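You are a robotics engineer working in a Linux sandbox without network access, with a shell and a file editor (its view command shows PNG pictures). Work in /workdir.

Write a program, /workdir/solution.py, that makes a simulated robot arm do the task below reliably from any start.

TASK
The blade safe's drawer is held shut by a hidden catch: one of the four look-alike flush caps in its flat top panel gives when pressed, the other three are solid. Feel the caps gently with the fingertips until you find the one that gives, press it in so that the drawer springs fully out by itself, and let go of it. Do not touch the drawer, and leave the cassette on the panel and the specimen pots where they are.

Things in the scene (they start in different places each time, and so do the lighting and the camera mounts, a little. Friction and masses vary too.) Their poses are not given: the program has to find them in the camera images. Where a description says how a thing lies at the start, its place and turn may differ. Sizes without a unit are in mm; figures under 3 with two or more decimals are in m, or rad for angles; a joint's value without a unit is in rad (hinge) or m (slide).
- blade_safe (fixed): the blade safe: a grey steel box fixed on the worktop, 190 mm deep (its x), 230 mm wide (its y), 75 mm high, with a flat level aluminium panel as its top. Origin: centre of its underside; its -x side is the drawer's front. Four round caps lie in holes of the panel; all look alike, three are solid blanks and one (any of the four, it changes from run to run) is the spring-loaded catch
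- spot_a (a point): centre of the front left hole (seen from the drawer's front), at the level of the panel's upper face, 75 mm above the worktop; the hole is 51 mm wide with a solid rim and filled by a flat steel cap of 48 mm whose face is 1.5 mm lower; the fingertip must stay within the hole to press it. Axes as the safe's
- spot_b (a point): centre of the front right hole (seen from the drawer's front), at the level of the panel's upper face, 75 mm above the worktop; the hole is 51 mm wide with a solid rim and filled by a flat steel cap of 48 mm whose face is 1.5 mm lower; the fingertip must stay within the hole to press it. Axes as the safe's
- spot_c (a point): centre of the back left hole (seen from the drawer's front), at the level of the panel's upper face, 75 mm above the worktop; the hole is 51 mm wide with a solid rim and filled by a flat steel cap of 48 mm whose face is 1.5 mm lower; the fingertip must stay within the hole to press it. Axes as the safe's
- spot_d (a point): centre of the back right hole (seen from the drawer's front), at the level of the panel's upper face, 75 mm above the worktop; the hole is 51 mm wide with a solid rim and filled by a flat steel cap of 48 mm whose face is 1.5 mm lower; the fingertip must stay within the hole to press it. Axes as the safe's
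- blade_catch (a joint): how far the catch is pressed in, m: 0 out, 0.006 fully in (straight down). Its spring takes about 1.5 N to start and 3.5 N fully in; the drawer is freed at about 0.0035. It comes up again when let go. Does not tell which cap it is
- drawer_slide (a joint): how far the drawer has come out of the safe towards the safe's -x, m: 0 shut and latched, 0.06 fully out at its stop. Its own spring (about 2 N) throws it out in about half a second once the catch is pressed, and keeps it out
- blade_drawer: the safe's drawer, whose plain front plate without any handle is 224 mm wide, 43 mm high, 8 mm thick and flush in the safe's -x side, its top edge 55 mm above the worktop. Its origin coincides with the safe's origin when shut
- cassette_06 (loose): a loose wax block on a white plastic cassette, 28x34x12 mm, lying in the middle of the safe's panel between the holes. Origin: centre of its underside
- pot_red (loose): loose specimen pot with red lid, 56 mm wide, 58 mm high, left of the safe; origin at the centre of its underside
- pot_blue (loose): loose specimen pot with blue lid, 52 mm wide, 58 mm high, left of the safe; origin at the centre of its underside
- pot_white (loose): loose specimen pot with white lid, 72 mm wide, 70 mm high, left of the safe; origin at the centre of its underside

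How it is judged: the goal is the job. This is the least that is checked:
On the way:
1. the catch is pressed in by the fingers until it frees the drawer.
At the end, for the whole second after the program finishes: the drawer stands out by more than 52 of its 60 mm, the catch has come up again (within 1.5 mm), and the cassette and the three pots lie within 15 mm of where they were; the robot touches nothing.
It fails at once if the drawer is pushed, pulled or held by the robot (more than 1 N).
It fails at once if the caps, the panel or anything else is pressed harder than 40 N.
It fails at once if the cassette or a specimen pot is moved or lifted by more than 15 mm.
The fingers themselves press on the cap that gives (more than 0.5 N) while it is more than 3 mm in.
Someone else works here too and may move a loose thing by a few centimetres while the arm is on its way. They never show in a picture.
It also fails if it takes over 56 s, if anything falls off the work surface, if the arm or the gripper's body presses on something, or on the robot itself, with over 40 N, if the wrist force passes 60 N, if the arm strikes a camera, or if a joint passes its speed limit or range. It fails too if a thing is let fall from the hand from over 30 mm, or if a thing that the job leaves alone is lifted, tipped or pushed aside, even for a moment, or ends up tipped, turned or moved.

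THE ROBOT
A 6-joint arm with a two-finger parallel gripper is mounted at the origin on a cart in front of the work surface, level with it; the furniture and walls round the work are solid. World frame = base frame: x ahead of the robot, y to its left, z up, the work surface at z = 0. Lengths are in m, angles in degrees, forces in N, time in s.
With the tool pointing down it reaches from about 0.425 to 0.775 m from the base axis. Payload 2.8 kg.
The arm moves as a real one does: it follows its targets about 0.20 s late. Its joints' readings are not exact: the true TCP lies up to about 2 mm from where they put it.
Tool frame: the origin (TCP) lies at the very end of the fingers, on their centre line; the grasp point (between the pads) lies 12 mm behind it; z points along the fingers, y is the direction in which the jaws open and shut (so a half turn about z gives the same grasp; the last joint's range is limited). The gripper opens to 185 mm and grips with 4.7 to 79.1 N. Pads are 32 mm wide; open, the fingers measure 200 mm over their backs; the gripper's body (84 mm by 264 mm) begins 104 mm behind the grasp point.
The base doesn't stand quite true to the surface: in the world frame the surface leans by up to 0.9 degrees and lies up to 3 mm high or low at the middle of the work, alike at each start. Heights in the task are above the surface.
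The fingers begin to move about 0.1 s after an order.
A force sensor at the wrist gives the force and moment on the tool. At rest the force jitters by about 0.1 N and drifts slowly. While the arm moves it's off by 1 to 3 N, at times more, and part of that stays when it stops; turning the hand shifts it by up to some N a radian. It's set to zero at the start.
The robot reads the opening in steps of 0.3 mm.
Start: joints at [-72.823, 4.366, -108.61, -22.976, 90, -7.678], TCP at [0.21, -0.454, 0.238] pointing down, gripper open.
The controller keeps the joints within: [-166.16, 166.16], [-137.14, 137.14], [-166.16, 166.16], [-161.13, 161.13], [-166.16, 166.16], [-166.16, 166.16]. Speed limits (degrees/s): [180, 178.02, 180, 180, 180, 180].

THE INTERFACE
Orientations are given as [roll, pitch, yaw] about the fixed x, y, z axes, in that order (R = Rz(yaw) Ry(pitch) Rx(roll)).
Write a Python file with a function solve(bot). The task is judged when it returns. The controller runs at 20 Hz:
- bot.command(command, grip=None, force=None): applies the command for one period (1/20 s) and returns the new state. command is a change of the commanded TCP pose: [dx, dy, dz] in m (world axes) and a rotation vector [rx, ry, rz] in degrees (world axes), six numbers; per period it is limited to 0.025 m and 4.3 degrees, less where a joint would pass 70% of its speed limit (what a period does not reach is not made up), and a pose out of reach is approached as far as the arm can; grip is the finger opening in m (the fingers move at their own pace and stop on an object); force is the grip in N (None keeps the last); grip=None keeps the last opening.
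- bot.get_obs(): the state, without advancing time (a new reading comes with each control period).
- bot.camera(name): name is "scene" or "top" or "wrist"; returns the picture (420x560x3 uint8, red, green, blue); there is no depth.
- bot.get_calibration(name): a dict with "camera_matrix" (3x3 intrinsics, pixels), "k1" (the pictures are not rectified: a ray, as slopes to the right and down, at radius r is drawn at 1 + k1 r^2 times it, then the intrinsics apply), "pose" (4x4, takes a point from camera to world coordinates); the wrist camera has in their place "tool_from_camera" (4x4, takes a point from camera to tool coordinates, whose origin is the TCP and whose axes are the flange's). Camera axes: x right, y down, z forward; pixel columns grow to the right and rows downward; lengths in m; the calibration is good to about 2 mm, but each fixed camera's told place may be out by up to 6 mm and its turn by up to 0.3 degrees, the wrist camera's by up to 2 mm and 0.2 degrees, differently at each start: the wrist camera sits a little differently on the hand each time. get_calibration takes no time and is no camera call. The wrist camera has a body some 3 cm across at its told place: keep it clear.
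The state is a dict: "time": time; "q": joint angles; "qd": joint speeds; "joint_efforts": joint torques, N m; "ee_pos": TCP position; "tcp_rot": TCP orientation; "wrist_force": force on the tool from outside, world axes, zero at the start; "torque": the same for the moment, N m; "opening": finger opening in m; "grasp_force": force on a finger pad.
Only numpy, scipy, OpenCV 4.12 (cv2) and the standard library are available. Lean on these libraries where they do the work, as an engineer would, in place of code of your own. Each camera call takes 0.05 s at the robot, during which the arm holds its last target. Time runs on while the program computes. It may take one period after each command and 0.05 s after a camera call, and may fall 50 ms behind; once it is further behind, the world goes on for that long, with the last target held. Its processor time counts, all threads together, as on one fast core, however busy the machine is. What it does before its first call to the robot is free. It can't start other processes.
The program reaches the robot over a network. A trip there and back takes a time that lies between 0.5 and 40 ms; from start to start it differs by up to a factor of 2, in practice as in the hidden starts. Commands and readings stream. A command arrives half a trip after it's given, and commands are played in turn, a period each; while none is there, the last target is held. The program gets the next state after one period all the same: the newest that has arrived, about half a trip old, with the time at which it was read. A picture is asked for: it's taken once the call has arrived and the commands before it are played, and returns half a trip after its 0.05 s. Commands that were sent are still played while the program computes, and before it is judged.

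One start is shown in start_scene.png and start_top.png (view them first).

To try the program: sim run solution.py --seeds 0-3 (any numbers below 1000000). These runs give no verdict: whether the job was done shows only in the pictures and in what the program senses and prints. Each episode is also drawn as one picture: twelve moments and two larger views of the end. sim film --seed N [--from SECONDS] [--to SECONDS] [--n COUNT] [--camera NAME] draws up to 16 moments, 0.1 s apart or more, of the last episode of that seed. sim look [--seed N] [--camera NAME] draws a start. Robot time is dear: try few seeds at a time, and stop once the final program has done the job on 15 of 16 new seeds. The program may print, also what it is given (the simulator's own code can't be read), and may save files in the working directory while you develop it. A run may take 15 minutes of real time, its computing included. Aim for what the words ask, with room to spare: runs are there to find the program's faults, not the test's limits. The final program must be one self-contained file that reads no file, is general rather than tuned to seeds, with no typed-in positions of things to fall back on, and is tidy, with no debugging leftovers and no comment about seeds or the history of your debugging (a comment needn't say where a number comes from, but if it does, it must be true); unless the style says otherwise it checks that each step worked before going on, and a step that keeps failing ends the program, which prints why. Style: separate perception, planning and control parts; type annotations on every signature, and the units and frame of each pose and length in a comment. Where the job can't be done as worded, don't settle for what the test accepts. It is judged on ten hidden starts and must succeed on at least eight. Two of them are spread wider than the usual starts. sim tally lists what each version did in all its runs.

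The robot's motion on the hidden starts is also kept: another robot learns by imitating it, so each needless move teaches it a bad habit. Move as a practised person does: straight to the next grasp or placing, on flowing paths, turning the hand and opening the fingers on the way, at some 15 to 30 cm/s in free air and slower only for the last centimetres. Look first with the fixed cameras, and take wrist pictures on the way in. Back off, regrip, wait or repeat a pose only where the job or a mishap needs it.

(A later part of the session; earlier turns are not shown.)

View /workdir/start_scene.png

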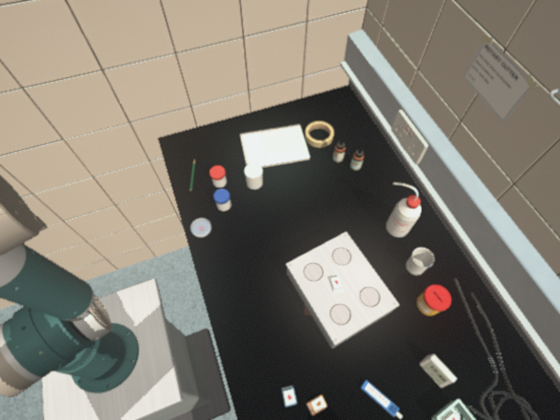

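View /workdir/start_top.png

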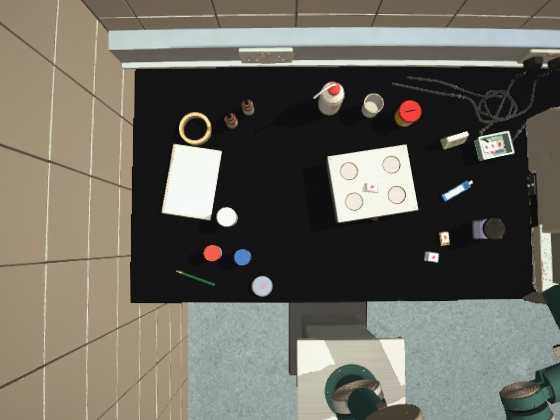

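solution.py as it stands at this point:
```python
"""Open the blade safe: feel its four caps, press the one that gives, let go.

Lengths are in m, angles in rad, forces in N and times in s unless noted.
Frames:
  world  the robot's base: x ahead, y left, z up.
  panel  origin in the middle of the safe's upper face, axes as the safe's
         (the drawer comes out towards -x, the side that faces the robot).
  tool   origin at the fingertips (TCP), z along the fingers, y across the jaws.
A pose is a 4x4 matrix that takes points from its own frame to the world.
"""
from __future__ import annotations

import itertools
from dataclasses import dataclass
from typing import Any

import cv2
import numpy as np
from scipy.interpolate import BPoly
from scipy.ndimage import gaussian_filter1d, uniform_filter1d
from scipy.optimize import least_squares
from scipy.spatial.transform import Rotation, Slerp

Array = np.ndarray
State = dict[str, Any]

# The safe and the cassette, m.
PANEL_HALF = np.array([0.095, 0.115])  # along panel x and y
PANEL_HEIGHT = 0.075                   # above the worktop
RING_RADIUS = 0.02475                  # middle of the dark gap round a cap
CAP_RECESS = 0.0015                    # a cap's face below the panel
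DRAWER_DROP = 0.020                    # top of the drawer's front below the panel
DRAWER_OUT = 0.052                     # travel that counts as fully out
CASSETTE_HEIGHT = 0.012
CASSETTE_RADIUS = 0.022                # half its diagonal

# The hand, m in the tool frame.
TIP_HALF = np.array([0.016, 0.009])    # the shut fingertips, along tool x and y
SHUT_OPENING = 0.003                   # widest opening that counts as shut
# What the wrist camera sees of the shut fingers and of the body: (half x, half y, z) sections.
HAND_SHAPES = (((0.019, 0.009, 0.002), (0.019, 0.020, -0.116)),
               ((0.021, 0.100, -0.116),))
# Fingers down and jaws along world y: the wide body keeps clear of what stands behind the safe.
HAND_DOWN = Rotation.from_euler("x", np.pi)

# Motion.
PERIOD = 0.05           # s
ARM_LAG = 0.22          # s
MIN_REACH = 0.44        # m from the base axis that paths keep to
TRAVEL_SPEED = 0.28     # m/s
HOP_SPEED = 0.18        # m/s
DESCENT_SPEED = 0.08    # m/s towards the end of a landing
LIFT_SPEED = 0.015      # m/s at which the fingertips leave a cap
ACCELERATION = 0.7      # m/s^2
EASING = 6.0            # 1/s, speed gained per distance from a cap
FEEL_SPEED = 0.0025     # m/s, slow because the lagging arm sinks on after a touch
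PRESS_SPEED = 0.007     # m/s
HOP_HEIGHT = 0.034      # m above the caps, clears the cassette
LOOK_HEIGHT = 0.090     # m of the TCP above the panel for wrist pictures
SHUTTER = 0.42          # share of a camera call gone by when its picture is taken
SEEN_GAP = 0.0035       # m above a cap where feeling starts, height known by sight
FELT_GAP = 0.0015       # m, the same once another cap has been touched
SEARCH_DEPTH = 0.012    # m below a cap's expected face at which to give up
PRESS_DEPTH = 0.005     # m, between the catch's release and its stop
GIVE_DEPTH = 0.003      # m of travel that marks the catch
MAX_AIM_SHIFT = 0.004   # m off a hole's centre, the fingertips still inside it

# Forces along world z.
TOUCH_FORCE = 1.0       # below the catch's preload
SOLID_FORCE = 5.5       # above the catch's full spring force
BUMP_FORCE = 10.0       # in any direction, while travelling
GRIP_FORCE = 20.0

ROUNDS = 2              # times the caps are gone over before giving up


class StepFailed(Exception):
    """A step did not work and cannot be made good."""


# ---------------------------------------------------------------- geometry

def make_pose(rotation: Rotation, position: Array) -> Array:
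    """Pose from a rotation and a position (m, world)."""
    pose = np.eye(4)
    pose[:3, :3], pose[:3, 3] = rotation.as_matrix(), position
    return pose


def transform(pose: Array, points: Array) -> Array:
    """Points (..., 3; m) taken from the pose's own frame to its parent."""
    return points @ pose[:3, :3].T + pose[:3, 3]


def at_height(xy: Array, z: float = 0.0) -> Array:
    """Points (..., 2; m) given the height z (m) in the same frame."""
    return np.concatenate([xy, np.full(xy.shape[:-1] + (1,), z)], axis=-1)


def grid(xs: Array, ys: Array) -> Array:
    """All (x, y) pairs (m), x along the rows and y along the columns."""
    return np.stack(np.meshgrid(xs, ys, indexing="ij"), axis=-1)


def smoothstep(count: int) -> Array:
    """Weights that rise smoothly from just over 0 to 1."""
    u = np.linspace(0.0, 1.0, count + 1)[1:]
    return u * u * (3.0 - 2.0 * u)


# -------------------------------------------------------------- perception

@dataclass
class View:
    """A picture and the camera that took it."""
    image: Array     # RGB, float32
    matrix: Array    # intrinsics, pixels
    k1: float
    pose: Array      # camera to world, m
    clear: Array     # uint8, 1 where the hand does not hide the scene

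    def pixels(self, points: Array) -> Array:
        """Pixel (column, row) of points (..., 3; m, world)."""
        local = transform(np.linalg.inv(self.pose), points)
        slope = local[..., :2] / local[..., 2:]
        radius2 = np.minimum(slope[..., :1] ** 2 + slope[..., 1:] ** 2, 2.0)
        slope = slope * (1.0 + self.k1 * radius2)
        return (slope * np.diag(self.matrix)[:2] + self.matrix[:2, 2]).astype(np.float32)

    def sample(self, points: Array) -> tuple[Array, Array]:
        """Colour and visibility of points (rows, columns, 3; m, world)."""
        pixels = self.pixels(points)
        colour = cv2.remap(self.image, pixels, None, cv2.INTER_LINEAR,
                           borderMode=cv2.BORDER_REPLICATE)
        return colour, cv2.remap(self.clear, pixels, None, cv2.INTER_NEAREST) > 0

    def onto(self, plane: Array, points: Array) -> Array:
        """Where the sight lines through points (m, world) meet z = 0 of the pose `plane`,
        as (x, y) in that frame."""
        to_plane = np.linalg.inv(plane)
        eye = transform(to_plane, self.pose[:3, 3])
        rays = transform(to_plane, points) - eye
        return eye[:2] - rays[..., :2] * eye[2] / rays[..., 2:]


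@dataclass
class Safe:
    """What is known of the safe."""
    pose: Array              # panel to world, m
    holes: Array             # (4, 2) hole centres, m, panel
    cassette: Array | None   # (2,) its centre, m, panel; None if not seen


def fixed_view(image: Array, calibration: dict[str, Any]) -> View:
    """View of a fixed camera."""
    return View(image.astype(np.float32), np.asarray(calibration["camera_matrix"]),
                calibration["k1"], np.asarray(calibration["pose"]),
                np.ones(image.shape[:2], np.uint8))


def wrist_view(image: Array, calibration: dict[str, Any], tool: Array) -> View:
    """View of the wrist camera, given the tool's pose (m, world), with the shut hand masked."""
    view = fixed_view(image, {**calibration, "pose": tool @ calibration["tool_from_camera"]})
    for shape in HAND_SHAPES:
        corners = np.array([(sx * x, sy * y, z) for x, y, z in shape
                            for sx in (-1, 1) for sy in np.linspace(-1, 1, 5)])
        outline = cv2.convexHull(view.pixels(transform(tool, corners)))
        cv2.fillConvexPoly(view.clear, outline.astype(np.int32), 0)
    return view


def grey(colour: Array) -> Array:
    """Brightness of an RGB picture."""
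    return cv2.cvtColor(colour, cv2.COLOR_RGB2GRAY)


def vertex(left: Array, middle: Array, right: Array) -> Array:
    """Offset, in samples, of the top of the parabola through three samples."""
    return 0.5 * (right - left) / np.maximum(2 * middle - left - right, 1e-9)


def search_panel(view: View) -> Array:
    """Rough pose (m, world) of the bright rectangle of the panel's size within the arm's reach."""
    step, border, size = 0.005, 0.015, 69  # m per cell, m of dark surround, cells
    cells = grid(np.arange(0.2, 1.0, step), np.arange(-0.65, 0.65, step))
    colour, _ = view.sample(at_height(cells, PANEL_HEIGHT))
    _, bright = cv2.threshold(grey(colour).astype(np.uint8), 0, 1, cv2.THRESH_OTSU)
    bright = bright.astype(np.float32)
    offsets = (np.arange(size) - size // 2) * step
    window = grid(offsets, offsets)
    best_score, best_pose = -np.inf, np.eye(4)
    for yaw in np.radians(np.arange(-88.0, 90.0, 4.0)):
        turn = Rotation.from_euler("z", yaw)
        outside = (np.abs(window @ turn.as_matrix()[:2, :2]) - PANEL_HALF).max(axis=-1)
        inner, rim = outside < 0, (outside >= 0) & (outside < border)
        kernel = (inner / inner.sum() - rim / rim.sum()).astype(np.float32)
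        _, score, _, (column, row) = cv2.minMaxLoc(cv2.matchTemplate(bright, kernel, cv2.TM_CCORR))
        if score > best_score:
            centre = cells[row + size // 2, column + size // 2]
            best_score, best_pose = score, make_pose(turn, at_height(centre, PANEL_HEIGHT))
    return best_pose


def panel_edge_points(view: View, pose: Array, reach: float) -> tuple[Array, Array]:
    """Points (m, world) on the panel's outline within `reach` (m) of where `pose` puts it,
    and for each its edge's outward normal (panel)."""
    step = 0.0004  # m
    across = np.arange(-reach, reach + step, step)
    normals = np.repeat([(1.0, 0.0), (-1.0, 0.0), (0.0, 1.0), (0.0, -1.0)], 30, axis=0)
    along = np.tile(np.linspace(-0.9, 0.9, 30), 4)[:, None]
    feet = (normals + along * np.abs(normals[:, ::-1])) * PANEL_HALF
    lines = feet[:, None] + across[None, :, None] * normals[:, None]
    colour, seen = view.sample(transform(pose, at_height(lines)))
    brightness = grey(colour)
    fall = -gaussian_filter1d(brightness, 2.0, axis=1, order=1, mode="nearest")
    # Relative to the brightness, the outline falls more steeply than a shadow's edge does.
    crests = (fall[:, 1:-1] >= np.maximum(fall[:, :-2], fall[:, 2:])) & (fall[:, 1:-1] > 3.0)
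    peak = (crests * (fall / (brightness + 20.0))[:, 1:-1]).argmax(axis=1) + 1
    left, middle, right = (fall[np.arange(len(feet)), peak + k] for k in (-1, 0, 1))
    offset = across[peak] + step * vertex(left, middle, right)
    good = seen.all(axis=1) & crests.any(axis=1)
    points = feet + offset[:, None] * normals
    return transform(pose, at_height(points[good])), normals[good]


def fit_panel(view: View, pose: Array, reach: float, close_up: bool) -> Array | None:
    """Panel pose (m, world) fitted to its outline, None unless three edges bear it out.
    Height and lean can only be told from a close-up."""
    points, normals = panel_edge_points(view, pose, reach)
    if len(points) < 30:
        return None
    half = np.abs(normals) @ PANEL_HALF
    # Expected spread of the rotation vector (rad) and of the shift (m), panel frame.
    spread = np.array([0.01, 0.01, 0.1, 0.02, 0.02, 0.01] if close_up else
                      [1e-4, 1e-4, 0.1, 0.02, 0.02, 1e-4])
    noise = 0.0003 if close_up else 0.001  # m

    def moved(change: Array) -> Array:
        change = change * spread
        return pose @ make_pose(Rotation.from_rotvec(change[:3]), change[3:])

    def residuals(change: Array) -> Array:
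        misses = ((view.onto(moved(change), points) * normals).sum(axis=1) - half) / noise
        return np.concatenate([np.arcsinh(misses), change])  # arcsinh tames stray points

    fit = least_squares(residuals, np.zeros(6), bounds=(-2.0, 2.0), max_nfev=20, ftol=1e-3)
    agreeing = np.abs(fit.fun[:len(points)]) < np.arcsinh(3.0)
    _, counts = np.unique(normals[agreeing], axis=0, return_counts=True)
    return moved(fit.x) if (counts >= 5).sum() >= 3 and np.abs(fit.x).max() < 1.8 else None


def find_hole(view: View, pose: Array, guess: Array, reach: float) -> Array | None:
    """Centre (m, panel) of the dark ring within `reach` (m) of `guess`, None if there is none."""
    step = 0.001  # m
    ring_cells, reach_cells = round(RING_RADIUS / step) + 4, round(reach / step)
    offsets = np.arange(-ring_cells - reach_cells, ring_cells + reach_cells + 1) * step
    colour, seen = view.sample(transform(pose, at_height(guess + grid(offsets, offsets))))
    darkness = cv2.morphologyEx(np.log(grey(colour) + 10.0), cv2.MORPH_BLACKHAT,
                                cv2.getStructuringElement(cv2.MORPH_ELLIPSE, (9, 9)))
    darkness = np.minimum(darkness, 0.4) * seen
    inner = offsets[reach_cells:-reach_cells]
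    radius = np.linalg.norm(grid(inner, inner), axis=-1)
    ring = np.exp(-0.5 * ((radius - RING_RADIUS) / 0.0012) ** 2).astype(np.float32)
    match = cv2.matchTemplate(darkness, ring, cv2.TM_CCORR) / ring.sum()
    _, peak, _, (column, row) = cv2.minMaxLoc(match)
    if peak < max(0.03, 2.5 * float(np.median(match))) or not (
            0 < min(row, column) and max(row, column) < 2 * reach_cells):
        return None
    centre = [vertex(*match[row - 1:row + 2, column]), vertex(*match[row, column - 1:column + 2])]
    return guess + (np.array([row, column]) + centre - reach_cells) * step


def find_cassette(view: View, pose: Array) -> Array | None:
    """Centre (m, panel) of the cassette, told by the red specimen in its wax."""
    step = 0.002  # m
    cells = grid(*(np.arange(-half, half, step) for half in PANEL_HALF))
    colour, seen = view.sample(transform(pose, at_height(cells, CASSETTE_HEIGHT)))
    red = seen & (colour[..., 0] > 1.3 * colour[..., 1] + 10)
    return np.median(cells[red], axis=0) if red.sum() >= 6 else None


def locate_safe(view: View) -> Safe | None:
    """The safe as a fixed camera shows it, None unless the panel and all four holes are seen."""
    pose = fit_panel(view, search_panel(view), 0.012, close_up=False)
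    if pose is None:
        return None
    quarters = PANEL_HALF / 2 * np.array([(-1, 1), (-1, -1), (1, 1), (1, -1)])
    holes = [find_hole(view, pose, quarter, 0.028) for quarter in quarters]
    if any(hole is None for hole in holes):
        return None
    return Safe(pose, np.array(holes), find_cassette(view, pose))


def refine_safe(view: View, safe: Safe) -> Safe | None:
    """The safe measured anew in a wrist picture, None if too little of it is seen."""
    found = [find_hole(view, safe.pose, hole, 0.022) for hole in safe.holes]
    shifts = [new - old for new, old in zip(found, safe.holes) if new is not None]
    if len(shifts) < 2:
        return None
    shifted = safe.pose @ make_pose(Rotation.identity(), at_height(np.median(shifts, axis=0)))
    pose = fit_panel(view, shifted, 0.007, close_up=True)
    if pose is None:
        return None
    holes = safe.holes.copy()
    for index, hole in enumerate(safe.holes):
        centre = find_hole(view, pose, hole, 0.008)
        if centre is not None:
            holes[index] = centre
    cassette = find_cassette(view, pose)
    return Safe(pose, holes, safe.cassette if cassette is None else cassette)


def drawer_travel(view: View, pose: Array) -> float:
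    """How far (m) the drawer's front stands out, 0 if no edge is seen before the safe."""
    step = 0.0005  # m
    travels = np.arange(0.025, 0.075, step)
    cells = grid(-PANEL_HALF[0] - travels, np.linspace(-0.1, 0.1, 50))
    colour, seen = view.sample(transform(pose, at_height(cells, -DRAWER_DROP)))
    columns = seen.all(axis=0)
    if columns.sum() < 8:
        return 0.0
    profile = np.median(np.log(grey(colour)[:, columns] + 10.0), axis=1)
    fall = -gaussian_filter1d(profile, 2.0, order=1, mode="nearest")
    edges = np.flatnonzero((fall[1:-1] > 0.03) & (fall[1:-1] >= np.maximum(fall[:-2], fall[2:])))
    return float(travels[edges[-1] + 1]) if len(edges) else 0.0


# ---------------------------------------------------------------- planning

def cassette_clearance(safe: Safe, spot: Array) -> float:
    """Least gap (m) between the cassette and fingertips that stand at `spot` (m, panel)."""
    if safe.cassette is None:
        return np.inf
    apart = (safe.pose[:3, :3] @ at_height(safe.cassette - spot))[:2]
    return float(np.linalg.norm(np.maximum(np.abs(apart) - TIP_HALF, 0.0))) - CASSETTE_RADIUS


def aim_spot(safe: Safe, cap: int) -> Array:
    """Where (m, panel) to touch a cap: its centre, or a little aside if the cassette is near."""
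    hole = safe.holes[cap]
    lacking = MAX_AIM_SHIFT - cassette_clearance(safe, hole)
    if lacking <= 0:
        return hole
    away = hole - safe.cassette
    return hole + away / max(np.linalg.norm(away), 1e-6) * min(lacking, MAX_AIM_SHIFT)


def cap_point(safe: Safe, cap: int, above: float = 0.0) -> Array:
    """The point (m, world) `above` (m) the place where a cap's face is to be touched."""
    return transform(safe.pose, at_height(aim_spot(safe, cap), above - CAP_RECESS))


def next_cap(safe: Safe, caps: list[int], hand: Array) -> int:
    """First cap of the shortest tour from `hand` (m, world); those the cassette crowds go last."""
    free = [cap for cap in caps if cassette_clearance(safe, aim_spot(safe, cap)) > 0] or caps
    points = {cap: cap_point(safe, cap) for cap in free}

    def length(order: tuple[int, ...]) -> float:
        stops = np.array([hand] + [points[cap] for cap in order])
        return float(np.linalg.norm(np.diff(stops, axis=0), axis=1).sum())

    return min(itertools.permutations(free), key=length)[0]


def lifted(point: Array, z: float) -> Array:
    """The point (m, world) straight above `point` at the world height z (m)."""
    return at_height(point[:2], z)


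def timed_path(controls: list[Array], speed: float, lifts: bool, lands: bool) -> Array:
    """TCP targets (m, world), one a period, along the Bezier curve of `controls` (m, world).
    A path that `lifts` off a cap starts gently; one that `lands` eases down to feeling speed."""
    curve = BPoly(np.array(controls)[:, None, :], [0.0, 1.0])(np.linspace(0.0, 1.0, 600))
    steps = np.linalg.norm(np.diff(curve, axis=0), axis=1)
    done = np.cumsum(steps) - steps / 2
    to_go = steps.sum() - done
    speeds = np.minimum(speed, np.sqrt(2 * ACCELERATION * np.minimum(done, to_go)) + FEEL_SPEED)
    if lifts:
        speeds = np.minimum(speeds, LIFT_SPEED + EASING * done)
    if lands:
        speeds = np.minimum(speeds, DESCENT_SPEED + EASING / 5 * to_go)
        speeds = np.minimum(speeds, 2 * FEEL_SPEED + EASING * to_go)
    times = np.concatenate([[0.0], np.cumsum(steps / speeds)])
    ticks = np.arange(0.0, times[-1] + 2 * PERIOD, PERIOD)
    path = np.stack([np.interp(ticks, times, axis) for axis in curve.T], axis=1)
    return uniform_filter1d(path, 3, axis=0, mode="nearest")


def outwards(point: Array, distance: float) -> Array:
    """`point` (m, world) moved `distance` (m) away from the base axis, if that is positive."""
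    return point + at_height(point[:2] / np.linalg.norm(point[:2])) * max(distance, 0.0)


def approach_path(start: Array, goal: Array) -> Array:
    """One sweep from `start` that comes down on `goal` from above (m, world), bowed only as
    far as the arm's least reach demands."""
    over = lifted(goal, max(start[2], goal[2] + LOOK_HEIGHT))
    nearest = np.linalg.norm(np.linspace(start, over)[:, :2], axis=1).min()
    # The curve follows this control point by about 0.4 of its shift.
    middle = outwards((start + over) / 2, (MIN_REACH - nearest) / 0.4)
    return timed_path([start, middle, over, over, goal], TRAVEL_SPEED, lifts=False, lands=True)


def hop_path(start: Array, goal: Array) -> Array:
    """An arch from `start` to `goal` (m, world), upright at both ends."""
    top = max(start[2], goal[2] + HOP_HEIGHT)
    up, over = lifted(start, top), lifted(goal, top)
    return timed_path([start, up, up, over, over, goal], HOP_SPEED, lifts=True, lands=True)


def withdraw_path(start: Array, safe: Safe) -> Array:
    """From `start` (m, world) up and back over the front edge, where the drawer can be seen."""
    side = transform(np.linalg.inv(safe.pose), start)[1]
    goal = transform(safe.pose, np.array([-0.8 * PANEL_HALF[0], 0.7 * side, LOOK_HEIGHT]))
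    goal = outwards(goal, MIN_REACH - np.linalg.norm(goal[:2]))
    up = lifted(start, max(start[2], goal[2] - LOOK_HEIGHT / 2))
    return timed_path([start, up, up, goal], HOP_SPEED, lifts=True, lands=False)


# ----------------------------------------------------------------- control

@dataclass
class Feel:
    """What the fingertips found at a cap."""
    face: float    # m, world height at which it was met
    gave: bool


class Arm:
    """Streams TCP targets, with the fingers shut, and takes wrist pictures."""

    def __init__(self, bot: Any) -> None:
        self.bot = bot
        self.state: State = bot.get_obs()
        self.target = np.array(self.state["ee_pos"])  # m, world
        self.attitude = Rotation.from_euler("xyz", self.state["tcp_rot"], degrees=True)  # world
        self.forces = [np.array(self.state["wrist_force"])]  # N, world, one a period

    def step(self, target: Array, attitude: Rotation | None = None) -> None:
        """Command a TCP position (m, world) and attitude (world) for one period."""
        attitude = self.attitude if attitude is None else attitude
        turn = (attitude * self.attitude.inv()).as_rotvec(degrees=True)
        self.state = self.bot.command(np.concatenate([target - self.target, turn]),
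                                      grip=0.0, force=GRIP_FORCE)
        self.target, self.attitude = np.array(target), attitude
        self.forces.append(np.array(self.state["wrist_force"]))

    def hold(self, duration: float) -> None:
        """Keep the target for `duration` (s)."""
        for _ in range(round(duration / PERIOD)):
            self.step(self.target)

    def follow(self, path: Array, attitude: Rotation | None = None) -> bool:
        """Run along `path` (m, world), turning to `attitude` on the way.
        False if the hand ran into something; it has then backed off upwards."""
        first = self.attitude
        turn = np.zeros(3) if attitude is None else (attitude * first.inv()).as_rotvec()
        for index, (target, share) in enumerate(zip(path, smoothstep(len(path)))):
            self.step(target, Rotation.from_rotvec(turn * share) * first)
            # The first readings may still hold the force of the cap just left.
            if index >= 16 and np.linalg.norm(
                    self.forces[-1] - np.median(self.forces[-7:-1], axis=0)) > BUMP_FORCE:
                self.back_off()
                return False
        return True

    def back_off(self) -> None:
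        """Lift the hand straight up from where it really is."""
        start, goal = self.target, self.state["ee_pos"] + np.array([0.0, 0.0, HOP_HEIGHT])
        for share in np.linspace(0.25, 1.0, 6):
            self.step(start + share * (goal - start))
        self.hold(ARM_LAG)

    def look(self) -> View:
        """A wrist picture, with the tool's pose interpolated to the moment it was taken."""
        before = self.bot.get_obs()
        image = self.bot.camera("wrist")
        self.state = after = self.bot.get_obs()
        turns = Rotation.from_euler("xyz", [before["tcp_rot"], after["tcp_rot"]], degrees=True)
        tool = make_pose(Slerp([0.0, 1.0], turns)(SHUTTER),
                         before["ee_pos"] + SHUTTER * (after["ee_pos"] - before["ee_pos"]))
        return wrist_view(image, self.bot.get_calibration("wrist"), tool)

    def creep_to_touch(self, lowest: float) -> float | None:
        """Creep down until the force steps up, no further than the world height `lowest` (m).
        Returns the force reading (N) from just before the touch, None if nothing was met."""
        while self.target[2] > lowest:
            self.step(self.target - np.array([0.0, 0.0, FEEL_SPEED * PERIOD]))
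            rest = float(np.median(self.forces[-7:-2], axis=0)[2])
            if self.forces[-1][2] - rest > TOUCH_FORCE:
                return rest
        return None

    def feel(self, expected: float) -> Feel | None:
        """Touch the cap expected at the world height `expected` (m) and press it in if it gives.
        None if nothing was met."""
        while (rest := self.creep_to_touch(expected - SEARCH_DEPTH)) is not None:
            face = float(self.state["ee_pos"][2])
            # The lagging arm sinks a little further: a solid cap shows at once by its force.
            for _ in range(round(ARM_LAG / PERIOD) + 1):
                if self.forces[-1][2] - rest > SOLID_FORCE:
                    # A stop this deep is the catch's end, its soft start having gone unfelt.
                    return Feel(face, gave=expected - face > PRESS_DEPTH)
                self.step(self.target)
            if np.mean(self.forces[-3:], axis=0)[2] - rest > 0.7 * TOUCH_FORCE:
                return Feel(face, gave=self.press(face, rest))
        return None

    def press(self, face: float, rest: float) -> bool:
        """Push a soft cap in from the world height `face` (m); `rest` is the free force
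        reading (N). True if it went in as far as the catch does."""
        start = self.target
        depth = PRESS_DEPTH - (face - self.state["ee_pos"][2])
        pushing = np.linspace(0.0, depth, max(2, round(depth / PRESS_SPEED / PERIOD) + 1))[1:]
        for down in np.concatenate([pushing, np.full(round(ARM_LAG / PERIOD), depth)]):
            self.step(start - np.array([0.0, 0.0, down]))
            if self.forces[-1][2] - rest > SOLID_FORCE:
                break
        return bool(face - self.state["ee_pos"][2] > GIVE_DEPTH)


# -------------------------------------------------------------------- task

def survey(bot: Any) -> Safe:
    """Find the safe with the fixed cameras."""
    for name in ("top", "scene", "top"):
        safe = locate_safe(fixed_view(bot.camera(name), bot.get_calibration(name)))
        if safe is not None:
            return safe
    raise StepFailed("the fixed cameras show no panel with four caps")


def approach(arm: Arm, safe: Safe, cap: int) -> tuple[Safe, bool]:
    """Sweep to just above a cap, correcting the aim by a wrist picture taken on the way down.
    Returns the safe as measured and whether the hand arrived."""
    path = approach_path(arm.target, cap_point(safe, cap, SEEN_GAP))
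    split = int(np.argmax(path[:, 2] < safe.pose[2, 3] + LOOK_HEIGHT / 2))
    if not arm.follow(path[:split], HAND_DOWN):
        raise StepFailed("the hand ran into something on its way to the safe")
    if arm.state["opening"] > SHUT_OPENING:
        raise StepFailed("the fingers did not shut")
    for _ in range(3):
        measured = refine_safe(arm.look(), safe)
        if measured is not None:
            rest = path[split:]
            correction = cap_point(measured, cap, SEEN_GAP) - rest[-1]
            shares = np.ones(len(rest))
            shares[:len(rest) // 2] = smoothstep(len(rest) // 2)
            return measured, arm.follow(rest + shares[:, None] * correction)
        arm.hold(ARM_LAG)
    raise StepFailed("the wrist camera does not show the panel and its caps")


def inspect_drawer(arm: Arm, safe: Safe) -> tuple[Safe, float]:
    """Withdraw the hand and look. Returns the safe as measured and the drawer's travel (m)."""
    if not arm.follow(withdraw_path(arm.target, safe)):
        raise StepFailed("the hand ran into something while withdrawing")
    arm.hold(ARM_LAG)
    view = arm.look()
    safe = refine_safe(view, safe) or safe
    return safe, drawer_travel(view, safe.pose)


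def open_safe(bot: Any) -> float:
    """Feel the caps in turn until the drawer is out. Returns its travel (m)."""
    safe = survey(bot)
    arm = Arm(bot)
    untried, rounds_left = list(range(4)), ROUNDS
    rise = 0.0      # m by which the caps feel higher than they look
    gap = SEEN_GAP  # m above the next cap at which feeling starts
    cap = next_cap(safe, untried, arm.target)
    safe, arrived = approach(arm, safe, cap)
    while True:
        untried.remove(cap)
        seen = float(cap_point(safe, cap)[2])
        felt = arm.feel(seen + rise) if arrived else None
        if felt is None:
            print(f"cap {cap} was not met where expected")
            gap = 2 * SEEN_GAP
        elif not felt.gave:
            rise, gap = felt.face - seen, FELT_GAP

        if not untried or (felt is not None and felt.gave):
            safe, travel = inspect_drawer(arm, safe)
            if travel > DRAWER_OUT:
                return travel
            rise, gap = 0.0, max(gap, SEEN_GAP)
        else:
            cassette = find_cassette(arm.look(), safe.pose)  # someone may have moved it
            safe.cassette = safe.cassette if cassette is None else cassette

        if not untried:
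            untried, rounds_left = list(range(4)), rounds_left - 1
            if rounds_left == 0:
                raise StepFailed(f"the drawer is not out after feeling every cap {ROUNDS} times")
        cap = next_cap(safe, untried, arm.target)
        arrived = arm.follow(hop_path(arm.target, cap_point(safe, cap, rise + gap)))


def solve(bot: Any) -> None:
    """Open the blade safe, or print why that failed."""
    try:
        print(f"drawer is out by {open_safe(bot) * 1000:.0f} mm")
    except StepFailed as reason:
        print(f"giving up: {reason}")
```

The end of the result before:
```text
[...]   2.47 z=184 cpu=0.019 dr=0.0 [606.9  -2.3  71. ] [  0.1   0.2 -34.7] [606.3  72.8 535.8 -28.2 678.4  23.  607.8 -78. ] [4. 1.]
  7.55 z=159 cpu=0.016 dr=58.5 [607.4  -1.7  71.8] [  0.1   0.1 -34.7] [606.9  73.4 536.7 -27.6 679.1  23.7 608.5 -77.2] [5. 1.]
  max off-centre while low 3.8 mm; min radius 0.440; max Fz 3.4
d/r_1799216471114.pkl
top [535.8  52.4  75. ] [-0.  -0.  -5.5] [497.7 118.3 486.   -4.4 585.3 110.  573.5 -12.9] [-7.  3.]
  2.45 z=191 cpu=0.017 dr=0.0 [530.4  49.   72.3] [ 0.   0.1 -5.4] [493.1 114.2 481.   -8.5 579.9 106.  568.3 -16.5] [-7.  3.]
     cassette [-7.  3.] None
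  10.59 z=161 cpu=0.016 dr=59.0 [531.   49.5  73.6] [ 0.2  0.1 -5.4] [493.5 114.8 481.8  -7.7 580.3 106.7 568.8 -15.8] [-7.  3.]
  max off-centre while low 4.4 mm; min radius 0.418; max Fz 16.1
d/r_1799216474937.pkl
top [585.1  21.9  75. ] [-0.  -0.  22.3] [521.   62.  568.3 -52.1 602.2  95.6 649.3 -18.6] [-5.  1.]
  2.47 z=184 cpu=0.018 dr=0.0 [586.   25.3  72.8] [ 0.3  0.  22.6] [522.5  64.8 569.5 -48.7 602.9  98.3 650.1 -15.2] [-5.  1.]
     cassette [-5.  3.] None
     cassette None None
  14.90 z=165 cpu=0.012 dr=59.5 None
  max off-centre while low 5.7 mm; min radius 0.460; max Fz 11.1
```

```bash
cd /workdir; cat > dbg.py <<'E'
import sys; f=sys.argv[1]; k=int(sys.argv[2]); sys.argv=sys.argv[:2]
exec(open('an.py').read())
v=S.Arm(B(I[k])).look()
print([S.find_hole(v,s.pose,h,.022) for h in s.holes],s.holes*1e3)
p,n=S.panel_edge_points(v,s.pose,.007); print(np.unique(n,axis=0,return_counts=True))
print(((v.onto(s.pose,p)*n).sum(1)-np.abs(n)@S.PANEL_HALF)*1e3)
ls=S.least_squares
def L2(*a,**k):
    r=ls(*a,**k);print(r.x,r.nfev,r.status,r.fun);return r
S.least_squares=L2; S.refine_safe(v,s)
E
python3 dbg.py d/r_1799216474937.pkl -1
```

```text
d/r_1799216474937.pkl
top [585.1  21.9  75. ] [-0.  -0.  22.3] [521.   62.  568.3 -52.1 602.2  95.6 649.3 -18.6] [-5.  1.]
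  2.47 z=184 cpu=0.019 dr=0.0 [586.   25.3  72.8] [ 0.3  0.  22.6] [522.5  64.8 569.5 -48.7 602.9  98.3 650.1 -15.2] [-5.  1.]
     cassette [-5.  3.] None
     cassette None None
  14.90 z=165 cpu=0.014 dr=59.5 None
  max off-centre while low 5.7 mm; min radius 0.460; max Fz 11.1
[array([-0. ,  0.1]), array([-0. , -0.1]), array([0. , 0.1]), array([ 0. , -0.1])] [[-43.5  60.9]
 [-43.7 -61.9]
 [ 43.7  61. ]
 [ 43.7 -62. ]]
(array([[-1.,  0.],
       [ 0., -1.],
       [ 0.,  1.],
       [ 1.,  0.]]), array([21, 20, 30,  8]))
[ 0.9  1.   1.   0.9  1.   1.1  1.   1.1  0.2  0.  -0.2  2.5  1.6  1.5  1.4  1.5  1.5  1.5  1.6  1.3  1.6  2.   6.2  2.4  2.   1.8  1.7  1.4  0.3  1.3  1.2  1.3  1.2  1.2  1.1  1.   1.   0.9  1.
  1.   1.   0.9  0.9  0.8  1.   1.   1.   1.   1.   0.9  0.9  0.9  1.2  1.1  1.1  1.1  1.   1.   1.   0.   0.   0.1  0.   0.   0.1  0.1  0.1  0.   0.1  0.1 -0.   0.   0.   0.1  0.1  0.   0.1  0.1
  0.1]
[ 2.  -0.6 -0.  -0.1 -0.1  0.2] 7 2 [ 1.4  1.2  1.3  0.9  0.8  0.8  0.3  0.3 -2.  -4.  -2.3  1.8  0.5  1.1  0.3  0.4  0.4  0.1  0.5 -0.3  0.1  1.8  3.4  1.8  1.   1.4  0.7 -0.2 -2.2 -0.   0.   0.1 -0.  -0.  -0.5 -0.7 -0.4 -0.7 -0.4
 -0.5 -0.5 -0.7 -0.5 -0.8 -0.3 -0.4 -0.1 -0.  -0.1 -0.2 -0.3 -0.2  0.6  0.4  0.4  0.5  0.3  0.3  0.4  0.7  0.7  0.6  0.4  0.2  0.4  0.   0.1 -0.2 -0.1 -0.5 -0.6 -0.7 -0.9 -0.8 -0.9 -1.  -1.  -1.1
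 -1.2  2.  -0.6 -0.  -0.1 -0.1  0.2]
```

```bash
cd /workdir; python3 - <<'E'
s=open('solution.py').read()
def rep(a,b):
    global s
    assert s.count(a)==1,a
    s=s.replace(a,b)
rep("[0.01, 0.01, 0.1, 0.02, 0.02, 0.01] if","[0.005, 0.005, 0.1, 0.02, 0.02, 0.01] if")
rep("noise = 0.0003 if","noise = 0.0005 if")
rep("bounds=(-2.0, 2.0)","bounds=(-4.0, 4.0)")
rep("""    return moved(fit.x) if (counts >= 5).sum() >= 3 and np.abs(fit.x).max() < 1.8 else None""","""    return moved(fit.x) if (counts >= 5).sum() >= 3 and np.abs(fit.x[2:]).max() < 2.0 else None""")
open('solution.py','w').write(s)
E
python3 an.py d/r_*; mkdir -p old; mv d/r_* old/; cat solution.py wrap.txt > dev.py; sim run dev.py --seeds 5-10; python3 an.py d/r_*
```

View /workdir/m.png

```text
d/r_1799216466105.pkl
top [599.    1.6  75. ] [  0.    0.  -35.2] [598.5  77.  527.5 -23.3 670.1  26.8 598.9 -73.4] [4. 1.]
  2.47 z=184 cpu=0.017 dr=0.0 [606.9  -2.3  71. ] [  0.1   0.1 -34.7] [606.3  72.9 535.8 -28.2 678.4  22.9 607.8 -78. ] [4. 1.]
  7.55 z=159 cpu=0.015 dr=58.5 [607.5  -1.7  71.8] [  0.1   0.1 -34.7] [606.9  73.4 536.7 -27.6 679.1  23.7 608.5 -77.2] [5. 1.]
  max off-centre while low 3.9 mm; min radius 0.440; max Fz 3.4
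d/r_1799216471114.pkl
top [535.8  52.4  75. ] [-0.  -0.  -5.5] [497.7 118.3 486.   -4.3 585.3 110.  573.5 -12.9] [-7.  3.]
  2.45 z=191 cpu=0.017 dr=0.0 [530.4  49.   72.3] [ 0.   0.1 -5.4] [493.1 114.2 481.   -8.5 579.9 106.  568.3 -16.5] [-7.  3.]
     cassette [-7.  3.] None
  10.59 z=161 cpu=0.015 dr=59.0 [531.   49.5  73.6] [ 0.1  0.1 -5.4] [493.5 114.8 481.8  -7.7 580.3 106.7 568.8 -15.8] [-7.  3.]
  max off-centre while low 4.4 mm; min radius 0.418; max Fz 16.1
d/r_1799216474937.pkl
top [585.1  21.9  75. ] [-0.  -0.  22.3] [521.   62.  568.3 -52.1 602.2  95.6 649.3 -18.6] [-5.  1.]
  2.47 z=184 cpu=0.016 dr=0.0 [586.   25.3  72.9] [ 0.2  0.  22.6] [522.5  64.8 569.5 -48.7 602.9  98.3 650.1 -15.2] [-5.  1.]
     cassette [-5.  3.] None
     cassette None None
  14.90 z=165 cpu=0.016 dr=58.0 [585.3  25.1  74.8] [ 0.5 -0.2 22.3] [522.3  65.8 569.4 -47.8 602.9  99.2 650.4 -14.3] [-4.  2.]
  max off-centre while low 5.7 mm; min radius 0.460; max Fz 11.1
seed 5: ran (12.62 s, 0.07 s of it while the program computed)
  peaks (forces smoothed over 0.04 s; joint_speed as a share of its limit): {'wrist_N': 13.49, 'joint_speed': 0.21}
  printed:
    feel t=3.31-5.46 exp=70.3 face=69.9 gave=False [500.3 -95.3  69.9]
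    feel t=7.18-9.58 exp=69.8 face=69.5 gave=True [588.  -95.3  64.5]
    drawer is out by 59 mm
    /workdir/d/r_1799216677663.pkl
seed 6: ran (20.49 s, 0.07 s of it while the program computed)
  peaks (forces smoothed over 0.04 s; joint_speed as a share of its limit): {'wrist_N': 16.64, 'joint_speed': 0.21}
  printed:
    feel t=3.60-7.15 exp=73.3 face=69.6 gave=False [594.4 -81.3  69.5]
    feel t=8.89-10.49 exp=69.4 face=69.2 gave=False [682.3 -79.6  69.2]
    feel t=12.43-13.83 exp=69.6 face=69.8 gave=False [679.4  43.3  69.7]
    feel t=15.57-17.77 exp=69.9 face=70.1 gave=True [592.1  41.6  65.2]
    drawer is out by 59 mm
    /workdir/d/r_1799216687870.pkl
seed 7: ran (19.05 s, 0.06 s of it while the program computed)
  peaks (forces smoothed over 0.04 s; joint_speed as a share of its limit): {'wrist_N': 16.47, 'joint_speed': 0.22}
  printed:
    feel t=3.46-6.41 exp=72.7 face=70.2 gave=False [490.  -42.4  70.2]
    feel t=8.14-9.49 exp=69.9 face=69.7 gave=False [575.3 -63.3  69.7]
    feel t=11.43-12.47 exp=69.7 face=70.1 gave=False [604.6  56.1  70.1]
    feel t=14.21-16.36 exp=70.4 face=70.6 gave=True [519.8  77.   65.8]
    drawer is out by 59 mm
    /workdir/d/r_1799216686810.pkl
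seed 8: ran (16.12 s)
  peaks (forces smoothed over 0.04 s; joint_speed as a share of its limit): {'wrist_N': 19.25, 'joint_speed': 0.24}
  printed:
    feel t=3.50-6.20 exp=72.5 face=70.7 gave=False [444.1  17.5  70.7]
    feel t=7.93-9.23 exp=70.6 face=70.4 gave=False [530.3  33.4  70.4]
    feel t=11.17-13.22 exp=70.5 face=71.0 gave=True [508.  154.1  66.2]
    drawer is out by 59 mm
    /workdir/d/r_1799216685121.pkl
seed 9: ran (13.72 s)
  peaks (forces smoothed over 0.04 s; joint_speed as a share of its limit): {'wrist_N': 12.91, 'joint_speed': 0.21}
  printed:
    feel t=3.77-6.38 exp=71.3 face=69.9 gave=False [595.2  -3.8  69.9]
    feel t=8.12-10.67 exp=69.9 face=69.5 gave=True [682.9  -6.8  64.2]
    drawer is out by 59 mm
    /workdir/d/r_1799216700546.pkl
seed 10: ran (15.87 s, 0.06 s of it while the program computed)
  peaks (forces smoothed over 0.04 s; joint_speed as a share of its limit): {'wrist_N': 15.82, 'joint_speed': 0.23}
  printed:
    feel t=3.31-5.66 exp=71.1 face=70.1 gave=False [471.6 -78.1  70.1]
    feel t=7.38-8.73 exp=69.9 face=69.6 gave=False [ 554.9 -105.6   69.6]
    feel t=10.67-12.82 exp=69.7 face=69.9 gave=True [593.2  11.2  65.1]
    drawer is out by 59 mm
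    /workdir/d/r_1799216707984.pkl
seed 5 drawn, picture: /workdir/pics/film_11_5.png
seed 6 drawn, picture: /workdir/pics/film_11_6.png
seed 7 drawn, picture: /workdir/pics/film_11_7.png
seed 8 drawn, picture: /workdir/pics/film_11_8.png
seed 9 drawn, picture: /workdir/pics/film_11_9.png
seed 10 drawn, picture: /workdir/pics/film_11_10.png
6 run
d/r_1799216677663.pkl
top [539.4 -29.3  75. ] [ 0.   0.  -0.2] [495.8  32.  495.4 -90.7 583.5  31.6 582.7 -91. ] [ 9. -1.]
  2.43 z=159 cpu=0.018 dr=0.0 [543.9 -33.   71.8] [0.  0.1 0. ] [500.4  28.  500.1 -94.8 587.7  28.  587.7 -95. ] [ 9. -1.]
     cassette [9. 1.] None
  11.23 z=163 cpu=0.015 dr=59.0 [543.9 -32.9  72.7] [ 0.  0. -0.] [500.4  28.2 500.4 -94.7 587.7  28.2 587.6 -94.8] [ 9. -1.]
  max off-centre while low 3.3 mm; min radius 0.447; max Fz 11.0
d/r_1799216685121.pkl
top [474.   85.7  75. ] [-0.  -0.  10.3] [419.9 138.7 442.1  17.1 506.3 154.4 528.5  32.8] [-3.  1.]
  2.62 z=161 cpu=0.017 dr=0.0 [475.7  86.8  74. ] [ 0.1  0.  10.5] [422.1 138.9 443.9  18.  507.8 154.6 530.1  33.8] [-3.  1.]
     cassette [-3.  1.] None
     cassette None None
  14.72 z=165 cpu=0.017 dr=59.0 [476.1  87.6  74.6] [ 0.   0.1 10.4] [421.5 139.9 444.4  19.3 507.9 156.  530.2  35.1] [ 0. -2.]
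  max off-centre while low 3.7 mm; min radius 0.436; max Fz 16.8
d/r_1799216686810.pkl
top [548.9   9.2  75. ] [ -0.  -0. -14.] [521.3  79.5 491.5 -40.1 606.2  58.5 576.5 -61. ] [ 3. -1.]
  2.52 z=166 cpu=0.017 dr=0.0 [547.2   7.6  74. ] [ -0.    0.2 -13.8] [519.6  77.5 489.8 -41.8 604.4  56.5 575.  -62.9] [ 3. -1.]
     cassette [ 3. -1.] None
     cassette [ 3. -1.] None
     cassette None [548.1   7.7  73.2]
  17.66 z=164 cpu=0.017 dr=59.0 [548.    8.6  74.1] [  0.    0.2 -13.8] [520.5  78.8 491.3 -40.4 605.3  58.  575.8 -61.4] [ 3. -1.]
  max off-centre while low 3.8 mm; min radius 0.442; max Fz 13.8
d/r_1799216687870.pkl
top [637.3 -17.7  75. ] [-0.  -0.   1.4] [591.6  43.1 594.3 -80.2 679.4  45.1 681.9 -78.5] [-7.  7.]
  2.70 z=163 cpu=0.019 dr=0.0 [636.6 -18.1  74.9] [0.2 0.1 1.2] [592.   42.  594.2 -80.8 679.2  43.8 681.7 -79.1] [-7.  7.]
     cassette [-7.  7.] None
     cassette None None
     cassette None [637.5 -17.6  73.6]
  19.07 z=165 cpu=0.016 dr=58.5 [637.2 -17.   74.6] [0.1 0.2 1.2] [592.6  43.6 595.2 -79.3 679.8  45.5 682.4 -77.4] [-7.  7.]
  max off-centre while low 3.9 mm; min radius 0.473; max Fz 12.4
d/r_1799216700546.pkl
top [645.9  61.5  75. ] [-0.  -0.  -2.2] [604.4 124.8 599.6   1.8 692.  121.5 687.   -1.5] [11.  7.]
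  2.83 z=165 cpu=0.018 dr=0.0 [640.9  56.9  72.9] [ 0.2  0.  -2. ] [599.8 119.5 595.   -3.3 686.9 116.6 682.8  -6.4] [11.  7.]
     cassette [11.  7.] None
  12.32 z=164 cpu=0.017 dr=58.5 [641.3  57.2  73.7] [ 0.2  0.  -2. ] [599.9 119.9 595.7  -3.  687.2 117.1 683.1  -6. ] [11.  7.]
  max off-centre while low 3.6 mm; min radius 0.456; max Fz 10.0
d/r_1799216707984.pkl
top [532.1 -29.4  75. ] [ -0.   -0.  -18.4] [ 510.    42.6  470.7  -73.7  592.9   15.   553.8 -101.5] [-4.  6.]
  2.42 z=160 cpu=0.018 dr=0.0 [532.2 -32.7  72.6] [  0.    0.1 -18.2] [ 510.    39.4  471.4  -77.7  593.    11.7  554.6 -105.2] [-5.  7.]
     cassette [-5.  7.] [531.9 -32.5  72.1]
     cassette [-4.  7.] None
  14.47 z=164 cpu=0.018 dr=59.0 [533.  -32.   72.5] [  0.2   0.2 -18.2] [ 511.    40.1  472.6  -76.6  593.8   12.9  555.4 -103.9] [-5.  7.]
  max off-centre while low 3.3 mm; min radius 0.442; max Fz 13.5
```

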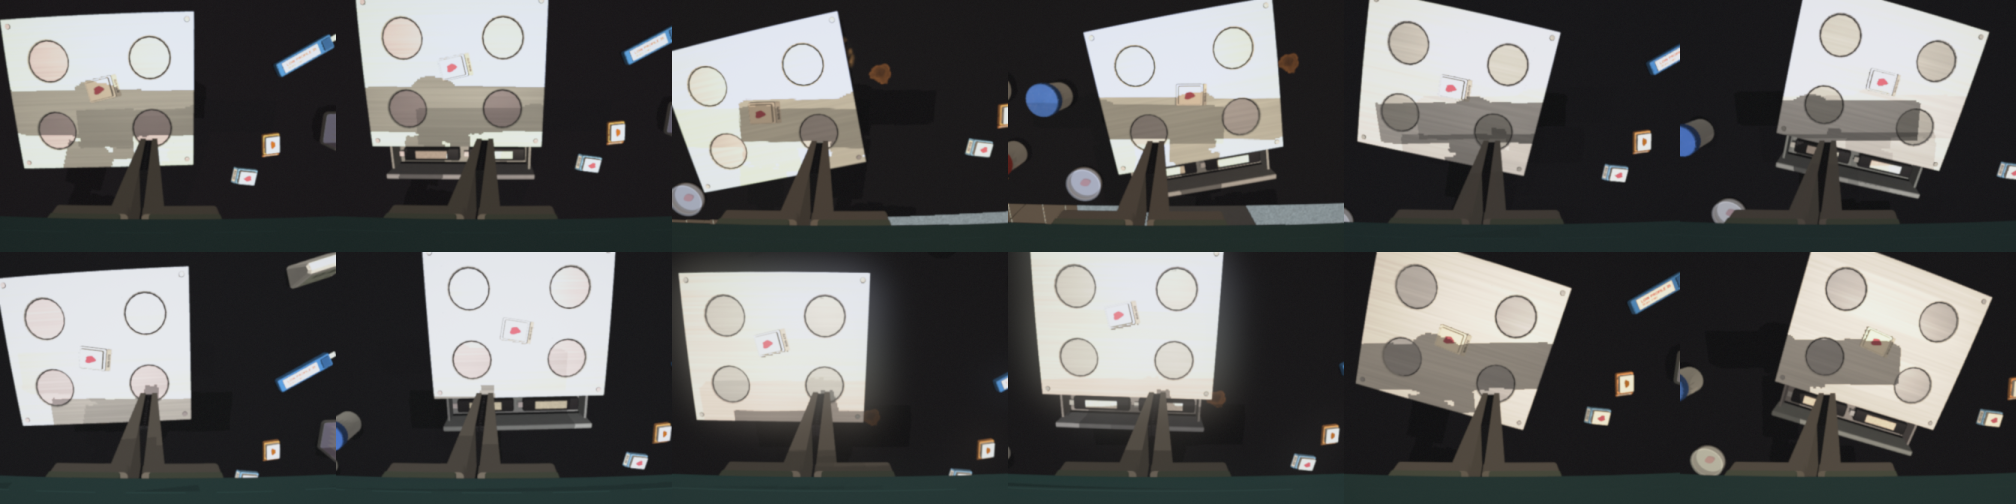

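```bash
cd /workdir; python3 - <<'E'
s=open('solution.py').read()
def rep(a,b):
    global s
    assert s.count(a)==1,a
    s=s.replace(a,b)
def between(a,b,new):
    global s
    i=s.index(a);j=s.index(b,i); s=s[:i]+new+s[j:]
rep("SEEN_GAP = 0.0035","SEEN_GAP = 0.0025");rep("FELT_GAP = 0.0015","FELT_GAP = 0.0012")
rep("gap = 2 * SEEN_GAP","gap = DOUBT_GAP")
rep("SEARCH_DEPTH =","DOUBT_GAP = 0.008       # m, the same after a cap was not met where expected\nSEARCH_DEPTH =")
rep("np.arange(0.025, 0.075, step)","np.arange(0.025, 0.070, step)")
rep('''    goal = outwards(goal, MIN_REACH - np.linalg.norm(goal[:2]))
''','''    # Where the arm cannot come back that far, a higher view shows as much.
    lacking = max(MIN_REACH - float(np.linalg.norm(goal[:2])), 0.0)
    goal = lifted(outwards(goal, lacking), goal[2] + lacking)
''')
rep('''    red = seen & (colour[..., 0] > 1.3 * colour[..., 1] + 10)
''','''    redness = seen * (colour[..., 0] - colour[..., 1]) / (colour[..., 0] + 20.0)
    red = redness > max(0.25, 0.7 * redness.max())
''')
rep('''CASSETTE_RADIUS = 0.022                # half its diagonal
''','''CASSETTE_RADIUS = 0.022                # half its diagonal
CASSETTE_CORE = 0.014                  # half its short side
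''')
between('def cassette_clearance','def cap_point','''def cassette_distance(safe: Safe, spot: Array) -> float:
    """Distance (m) from the cassette's centre to fingertips that stand at `spot` (m, panel)."""
    if safe.cassette is None:
        return np.inf
    apart = (safe.pose[:3, :3] @ at_height(safe.cassette - spot))[:2]
    return float(np.linalg.norm(np.maximum(np.abs(apart) - TIP_HALF, 0.0)))


def aim_spot(safe: Safe, cap: int) -> Array:
    """Where (m, panel) to touch a cap: its centre, or a little aside if the cassette is near."""
    hole = safe.holes[cap]
    lacking = CASSETTE_RADIUS + MAX_AIM_SHIFT - cassette_distance(safe, hole)
    if lacking <= 0:
        return hole
    away = hole - safe.cassette
    return hole + away / max(np.linalg.norm(away), 1e-6) * min(lacking, MAX_AIM_SHIFT)


def clear_caps(safe: Safe, caps: list[int], distance: float) -> list[int]:
    """Those of `caps` that can be touched more than `distance` (m) from the cassette's centre."""
    return [cap for cap in caps if cassette_distance(safe, aim_spot(safe, cap)) > distance]


''')
rep('''    free = [cap for cap in caps if cassette_clearance(safe, aim_spot(safe, cap)) > 0] or caps
''','''    free = clear_caps(safe, caps, CASSETTE_RADIUS) or caps
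''')
between('def approach(arm','def inspect_drawer','''def measure_safe(arm: Arm, safe: Safe) -> Safe:
    """Measure the safe with the wrist camera, stopping for more pictures only if needed."""
    for _ in range(3):
        measured = refine_safe(arm.look(), safe)
        if measured is not None:
            return measured
        arm.hold(ARM_LAG)
    raise StepFailed("the wrist camera does not show the panel and its caps")


def approach(arm: Arm, safe: Safe) -> tuple[Safe, int, bool]:
    """Sweep to just above the first cap, correcting the aim by a picture taken on the way down.
    Returns the safe as measured, the cap, and whether the hand arrived."""
    cap = next_cap(safe, list(CAPS), arm.target)
    path = approach_path(arm.target, cap_point(safe, cap, SEEN_GAP))
    split = int(np.argmax(path[:, 2] < safe.pose[2, 3] + LOOK_HEIGHT / 2))
    if not arm.follow(path[:split], HAND_DOWN):
        raise StepFailed("the hand ran into something on its way to the safe")
    if arm.state["opening"] > SHUT_OPENING:
        raise StepFailed("the fingers did not shut")
    safe = measure_safe(arm, safe)
    if clear_caps(safe, [cap], CASSETTE_RADIUS):
        landing = redirected(path[split:], cap_point(safe, cap, SEEN_GAP))
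    else:
        cap = next_cap(safe, list(CAPS), arm.target)
        landing = hop_path(arm.target, cap_point(safe, cap, SEEN_GAP))
    return safe, cap, arm.follow(landing)


''')
rep('''def hop_path(''','''def redirected(path: Array, goal: Array) -> Array:
    """`path` bent smoothly, within its first half, so that it ends at `goal` (m, world)."""
    shares = np.ones(len(path))
    shares[:len(path) // 2] = smoothstep(len(path) // 2)
    return path + shares[:, None] * (goal - path[-1])


def hop_path(''')
rep("ROUNDS = 2 ","CAPS = (0, 1, 2, 3)     # front left, front right, back left, back right\nROUNDS = 2 ")
between('def open_safe','def solve','''def open_safe(bot: Any) -> float:
    """Feel the caps in turn until the drawer is out. Returns its travel (m)."""
    safe = survey(bot)
    arm = Arm(bot)
    safe, cap, arrived = approach(arm, safe)
    untried, rounds_left = list(CAPS), ROUNDS
    rise = 0.0      # m by which the caps feel higher than they look
    gap = SEEN_GAP  # m above the next cap at which feeling starts
    while True:
        untried.remove(cap)
        seen = float(cap_point(safe, cap)[2])
        felt = arm.feel(seen + rise) if arrived else None
        gave = felt is not None and felt.gave
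        if felt is None:
            print(f"cap {cap} was not met where expected")
            gap = DOUBT_GAP
        elif not gave:
            rise, gap = felt.face - seen, FELT_GAP
            cassette = find_cassette(arm.look(), safe.pose)  # someone may have moved it
            safe.cassette = safe.cassette if cassette is None else cassette

        if gave or not clear_caps(safe, untried, CASSETTE_CORE):
            safe, travel = inspect_drawer(arm, safe)
            if travel > DRAWER_OUT:
                return travel
            rise, gap = 0.0, max(gap, SEEN_GAP)

        if not clear_caps(safe, untried, CASSETTE_CORE):
            untried, rounds_left = list(CAPS), rounds_left - 1
            if rounds_left == 0:
                raise StepFailed(f"the drawer is not out after {ROUNDS} rounds of all caps "
                                 "that the cassette leaves free")
        cap = next_cap(safe, clear_caps(safe, untried, CASSETTE_CORE), arm.target)
        arrived = arm.follow(hop_path(arm.target, cap_point(safe, cap, rise + gap)))


''')
rep('''    """`point` (m, world) moved''','''    """`point` (m, world) moved''')
open('solution.py','w').write(s)
E
mv d/r_* old/; python3 an.py old/r_* | grep -v '^top\|off-c' | sed 's/\[[^]]*\] \[[^]]*\] \[[^]]*\]//'
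python3 - <<'E'
# offline checks: planner with a displaced cassette; fixed-camera fallback; extreme goals
import sys; sys.path.insert(0,'/workdir')
import numpy as np, solution as S
from scipy.spatial.transform import Rotation as Ro
H=np.array([[-.0436,.0613],[-.0436,-.0613],[.0436,.0613],[.0436,-.0613]])
for c in [(0,0),(-.018,-.025),(-.025,-.033),(-.04,-.05),(0,-.04)]:
    s=S.Safe(S.make_pose(Ro.identity(),np.array([.55,0,.073])),H,np.array(c,float))
    print(c,S.clear_caps(s,[0,1,2,3],S.CASSETTE_RADIUS),S.clear_caps(s,[0,1,2,3],S.CASSETTE_CORE),S.next_cap(s,[0,1,2,3],np.array([.21,-.454,.238])),(S.aim_spot(s,1)-H[1]).round(4))
for g in [(.41,.12),(.43,-.05),(.45,.2),(.68,-.15),(.66,.15)]:
    p=S.approach_path(np.array([.21,-.454,.238]),np.array([*g,.075])); v=np.linalg.norm(np.diff(p,axis=0),axis=1)*20
    print(g,len(p),np.linalg.norm(p[:,:2],axis=1).min().round(3),v.max().round(3))
E
```

```text
old/r_1799216466105.pkl
  2.47 z=184 cpu=0.018 dr=0.0  [4. 1.]
  7.55 z=159 cpu=0.016 dr=58.5  [4. 1.]
old/r_1799216471114.pkl
  2.45 z=191 cpu=0.018 dr=0.0  [-7.  3.]
     cassette [-7.  5.] None
  10.59 z=161 cpu=0.017 dr=59.0  [-7.  3.]
old/r_1799216474937.pkl
  2.47 z=184 cpu=0.017 dr=0.0  [-5.  1.]
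     cassette [-5.  3.] None
     cassette None None
  14.90 z=165 cpu=0.017 dr=58.0  [-3.  2.]
old/r_1799216677663.pkl
  2.43 z=159 cpu=0.018 dr=0.0  [ 9. -1.]
     cassette [ 9. -1.] None
  11.23 z=163 cpu=0.017 dr=59.0  [ 9. -1.]
old/r_1799216685121.pkl
  2.62 z=161 cpu=0.017 dr=0.0  [-3.  1.]
     cassette [-3.  2.] None
     cassette None None
  14.72 z=165 cpu=0.016 dr=59.0  [-3.  1.]
old/r_1799216686810.pkl
  2.52 z=166 cpu=0.018 dr=0.0  [3. 1.]
     cassette [2. 0.] None
     cassette [ 3. -1.] None
     cassette None [548.1   7.7  73.2]
  17.66 z=164 cpu=0.017 dr=59.0  [3. 1.]
old/r_1799216687870.pkl
  2.70 z=163 cpu=0.016 dr=0.0  [-7.  7.]
     cassette [-7.  7.] None
     cassette None None
     cassette None [637.5 -17.6  73.6]
  19.07 z=165 cpu=0.016 dr=58.5  [-7.  7.]
old/r_1799216700546.pkl
  2.83 z=165 cpu=0.025 dr=0.0  [11.  7.]
     cassette [11.  7.] None
  12.32 z=164 cpu=0.019 dr=58.5  [11.  7.]
old/r_1799216707984.pkl
  2.42 z=160 cpu=0.025 dr=0.0  [-5.  7.]
     cassette [-5.  7.] [531.9 -32.5  72.1]
     cassette [-4.  7.] None
  14.47 z=164 cpu=0.024 dr=59.0  [-4.  7.]
(0, 0) [0, 1, 2, 3] [0, 1, 2, 3] 1 [0. 0.]
(-0.018, -0.025) [0, 1, 2, 3] [0, 1, 2, 3] 1 [0. 0.]
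(-0.025, -0.033) [0, 1, 2, 3] [0, 1, 2, 3] 1 [-0.0022 -0.0033]
(-0.04, -0.05) [0, 2, 3] [0, 2, 3] 3 [-0.0012 -0.0038]
(0, -0.04) [0, 1, 2, 3] [0, 1, 2, 3] 1 [0. 0.]
(0.41, 0.12) 75 0.423 0.28
(0.43, -0.05) 63 0.431 0.28
(0.45, 0.2) 80 0.443 0.28
(0.68, -0.15) 69 0.495 0.28
(0.66, 0.15) 82 0.44 0.28
```

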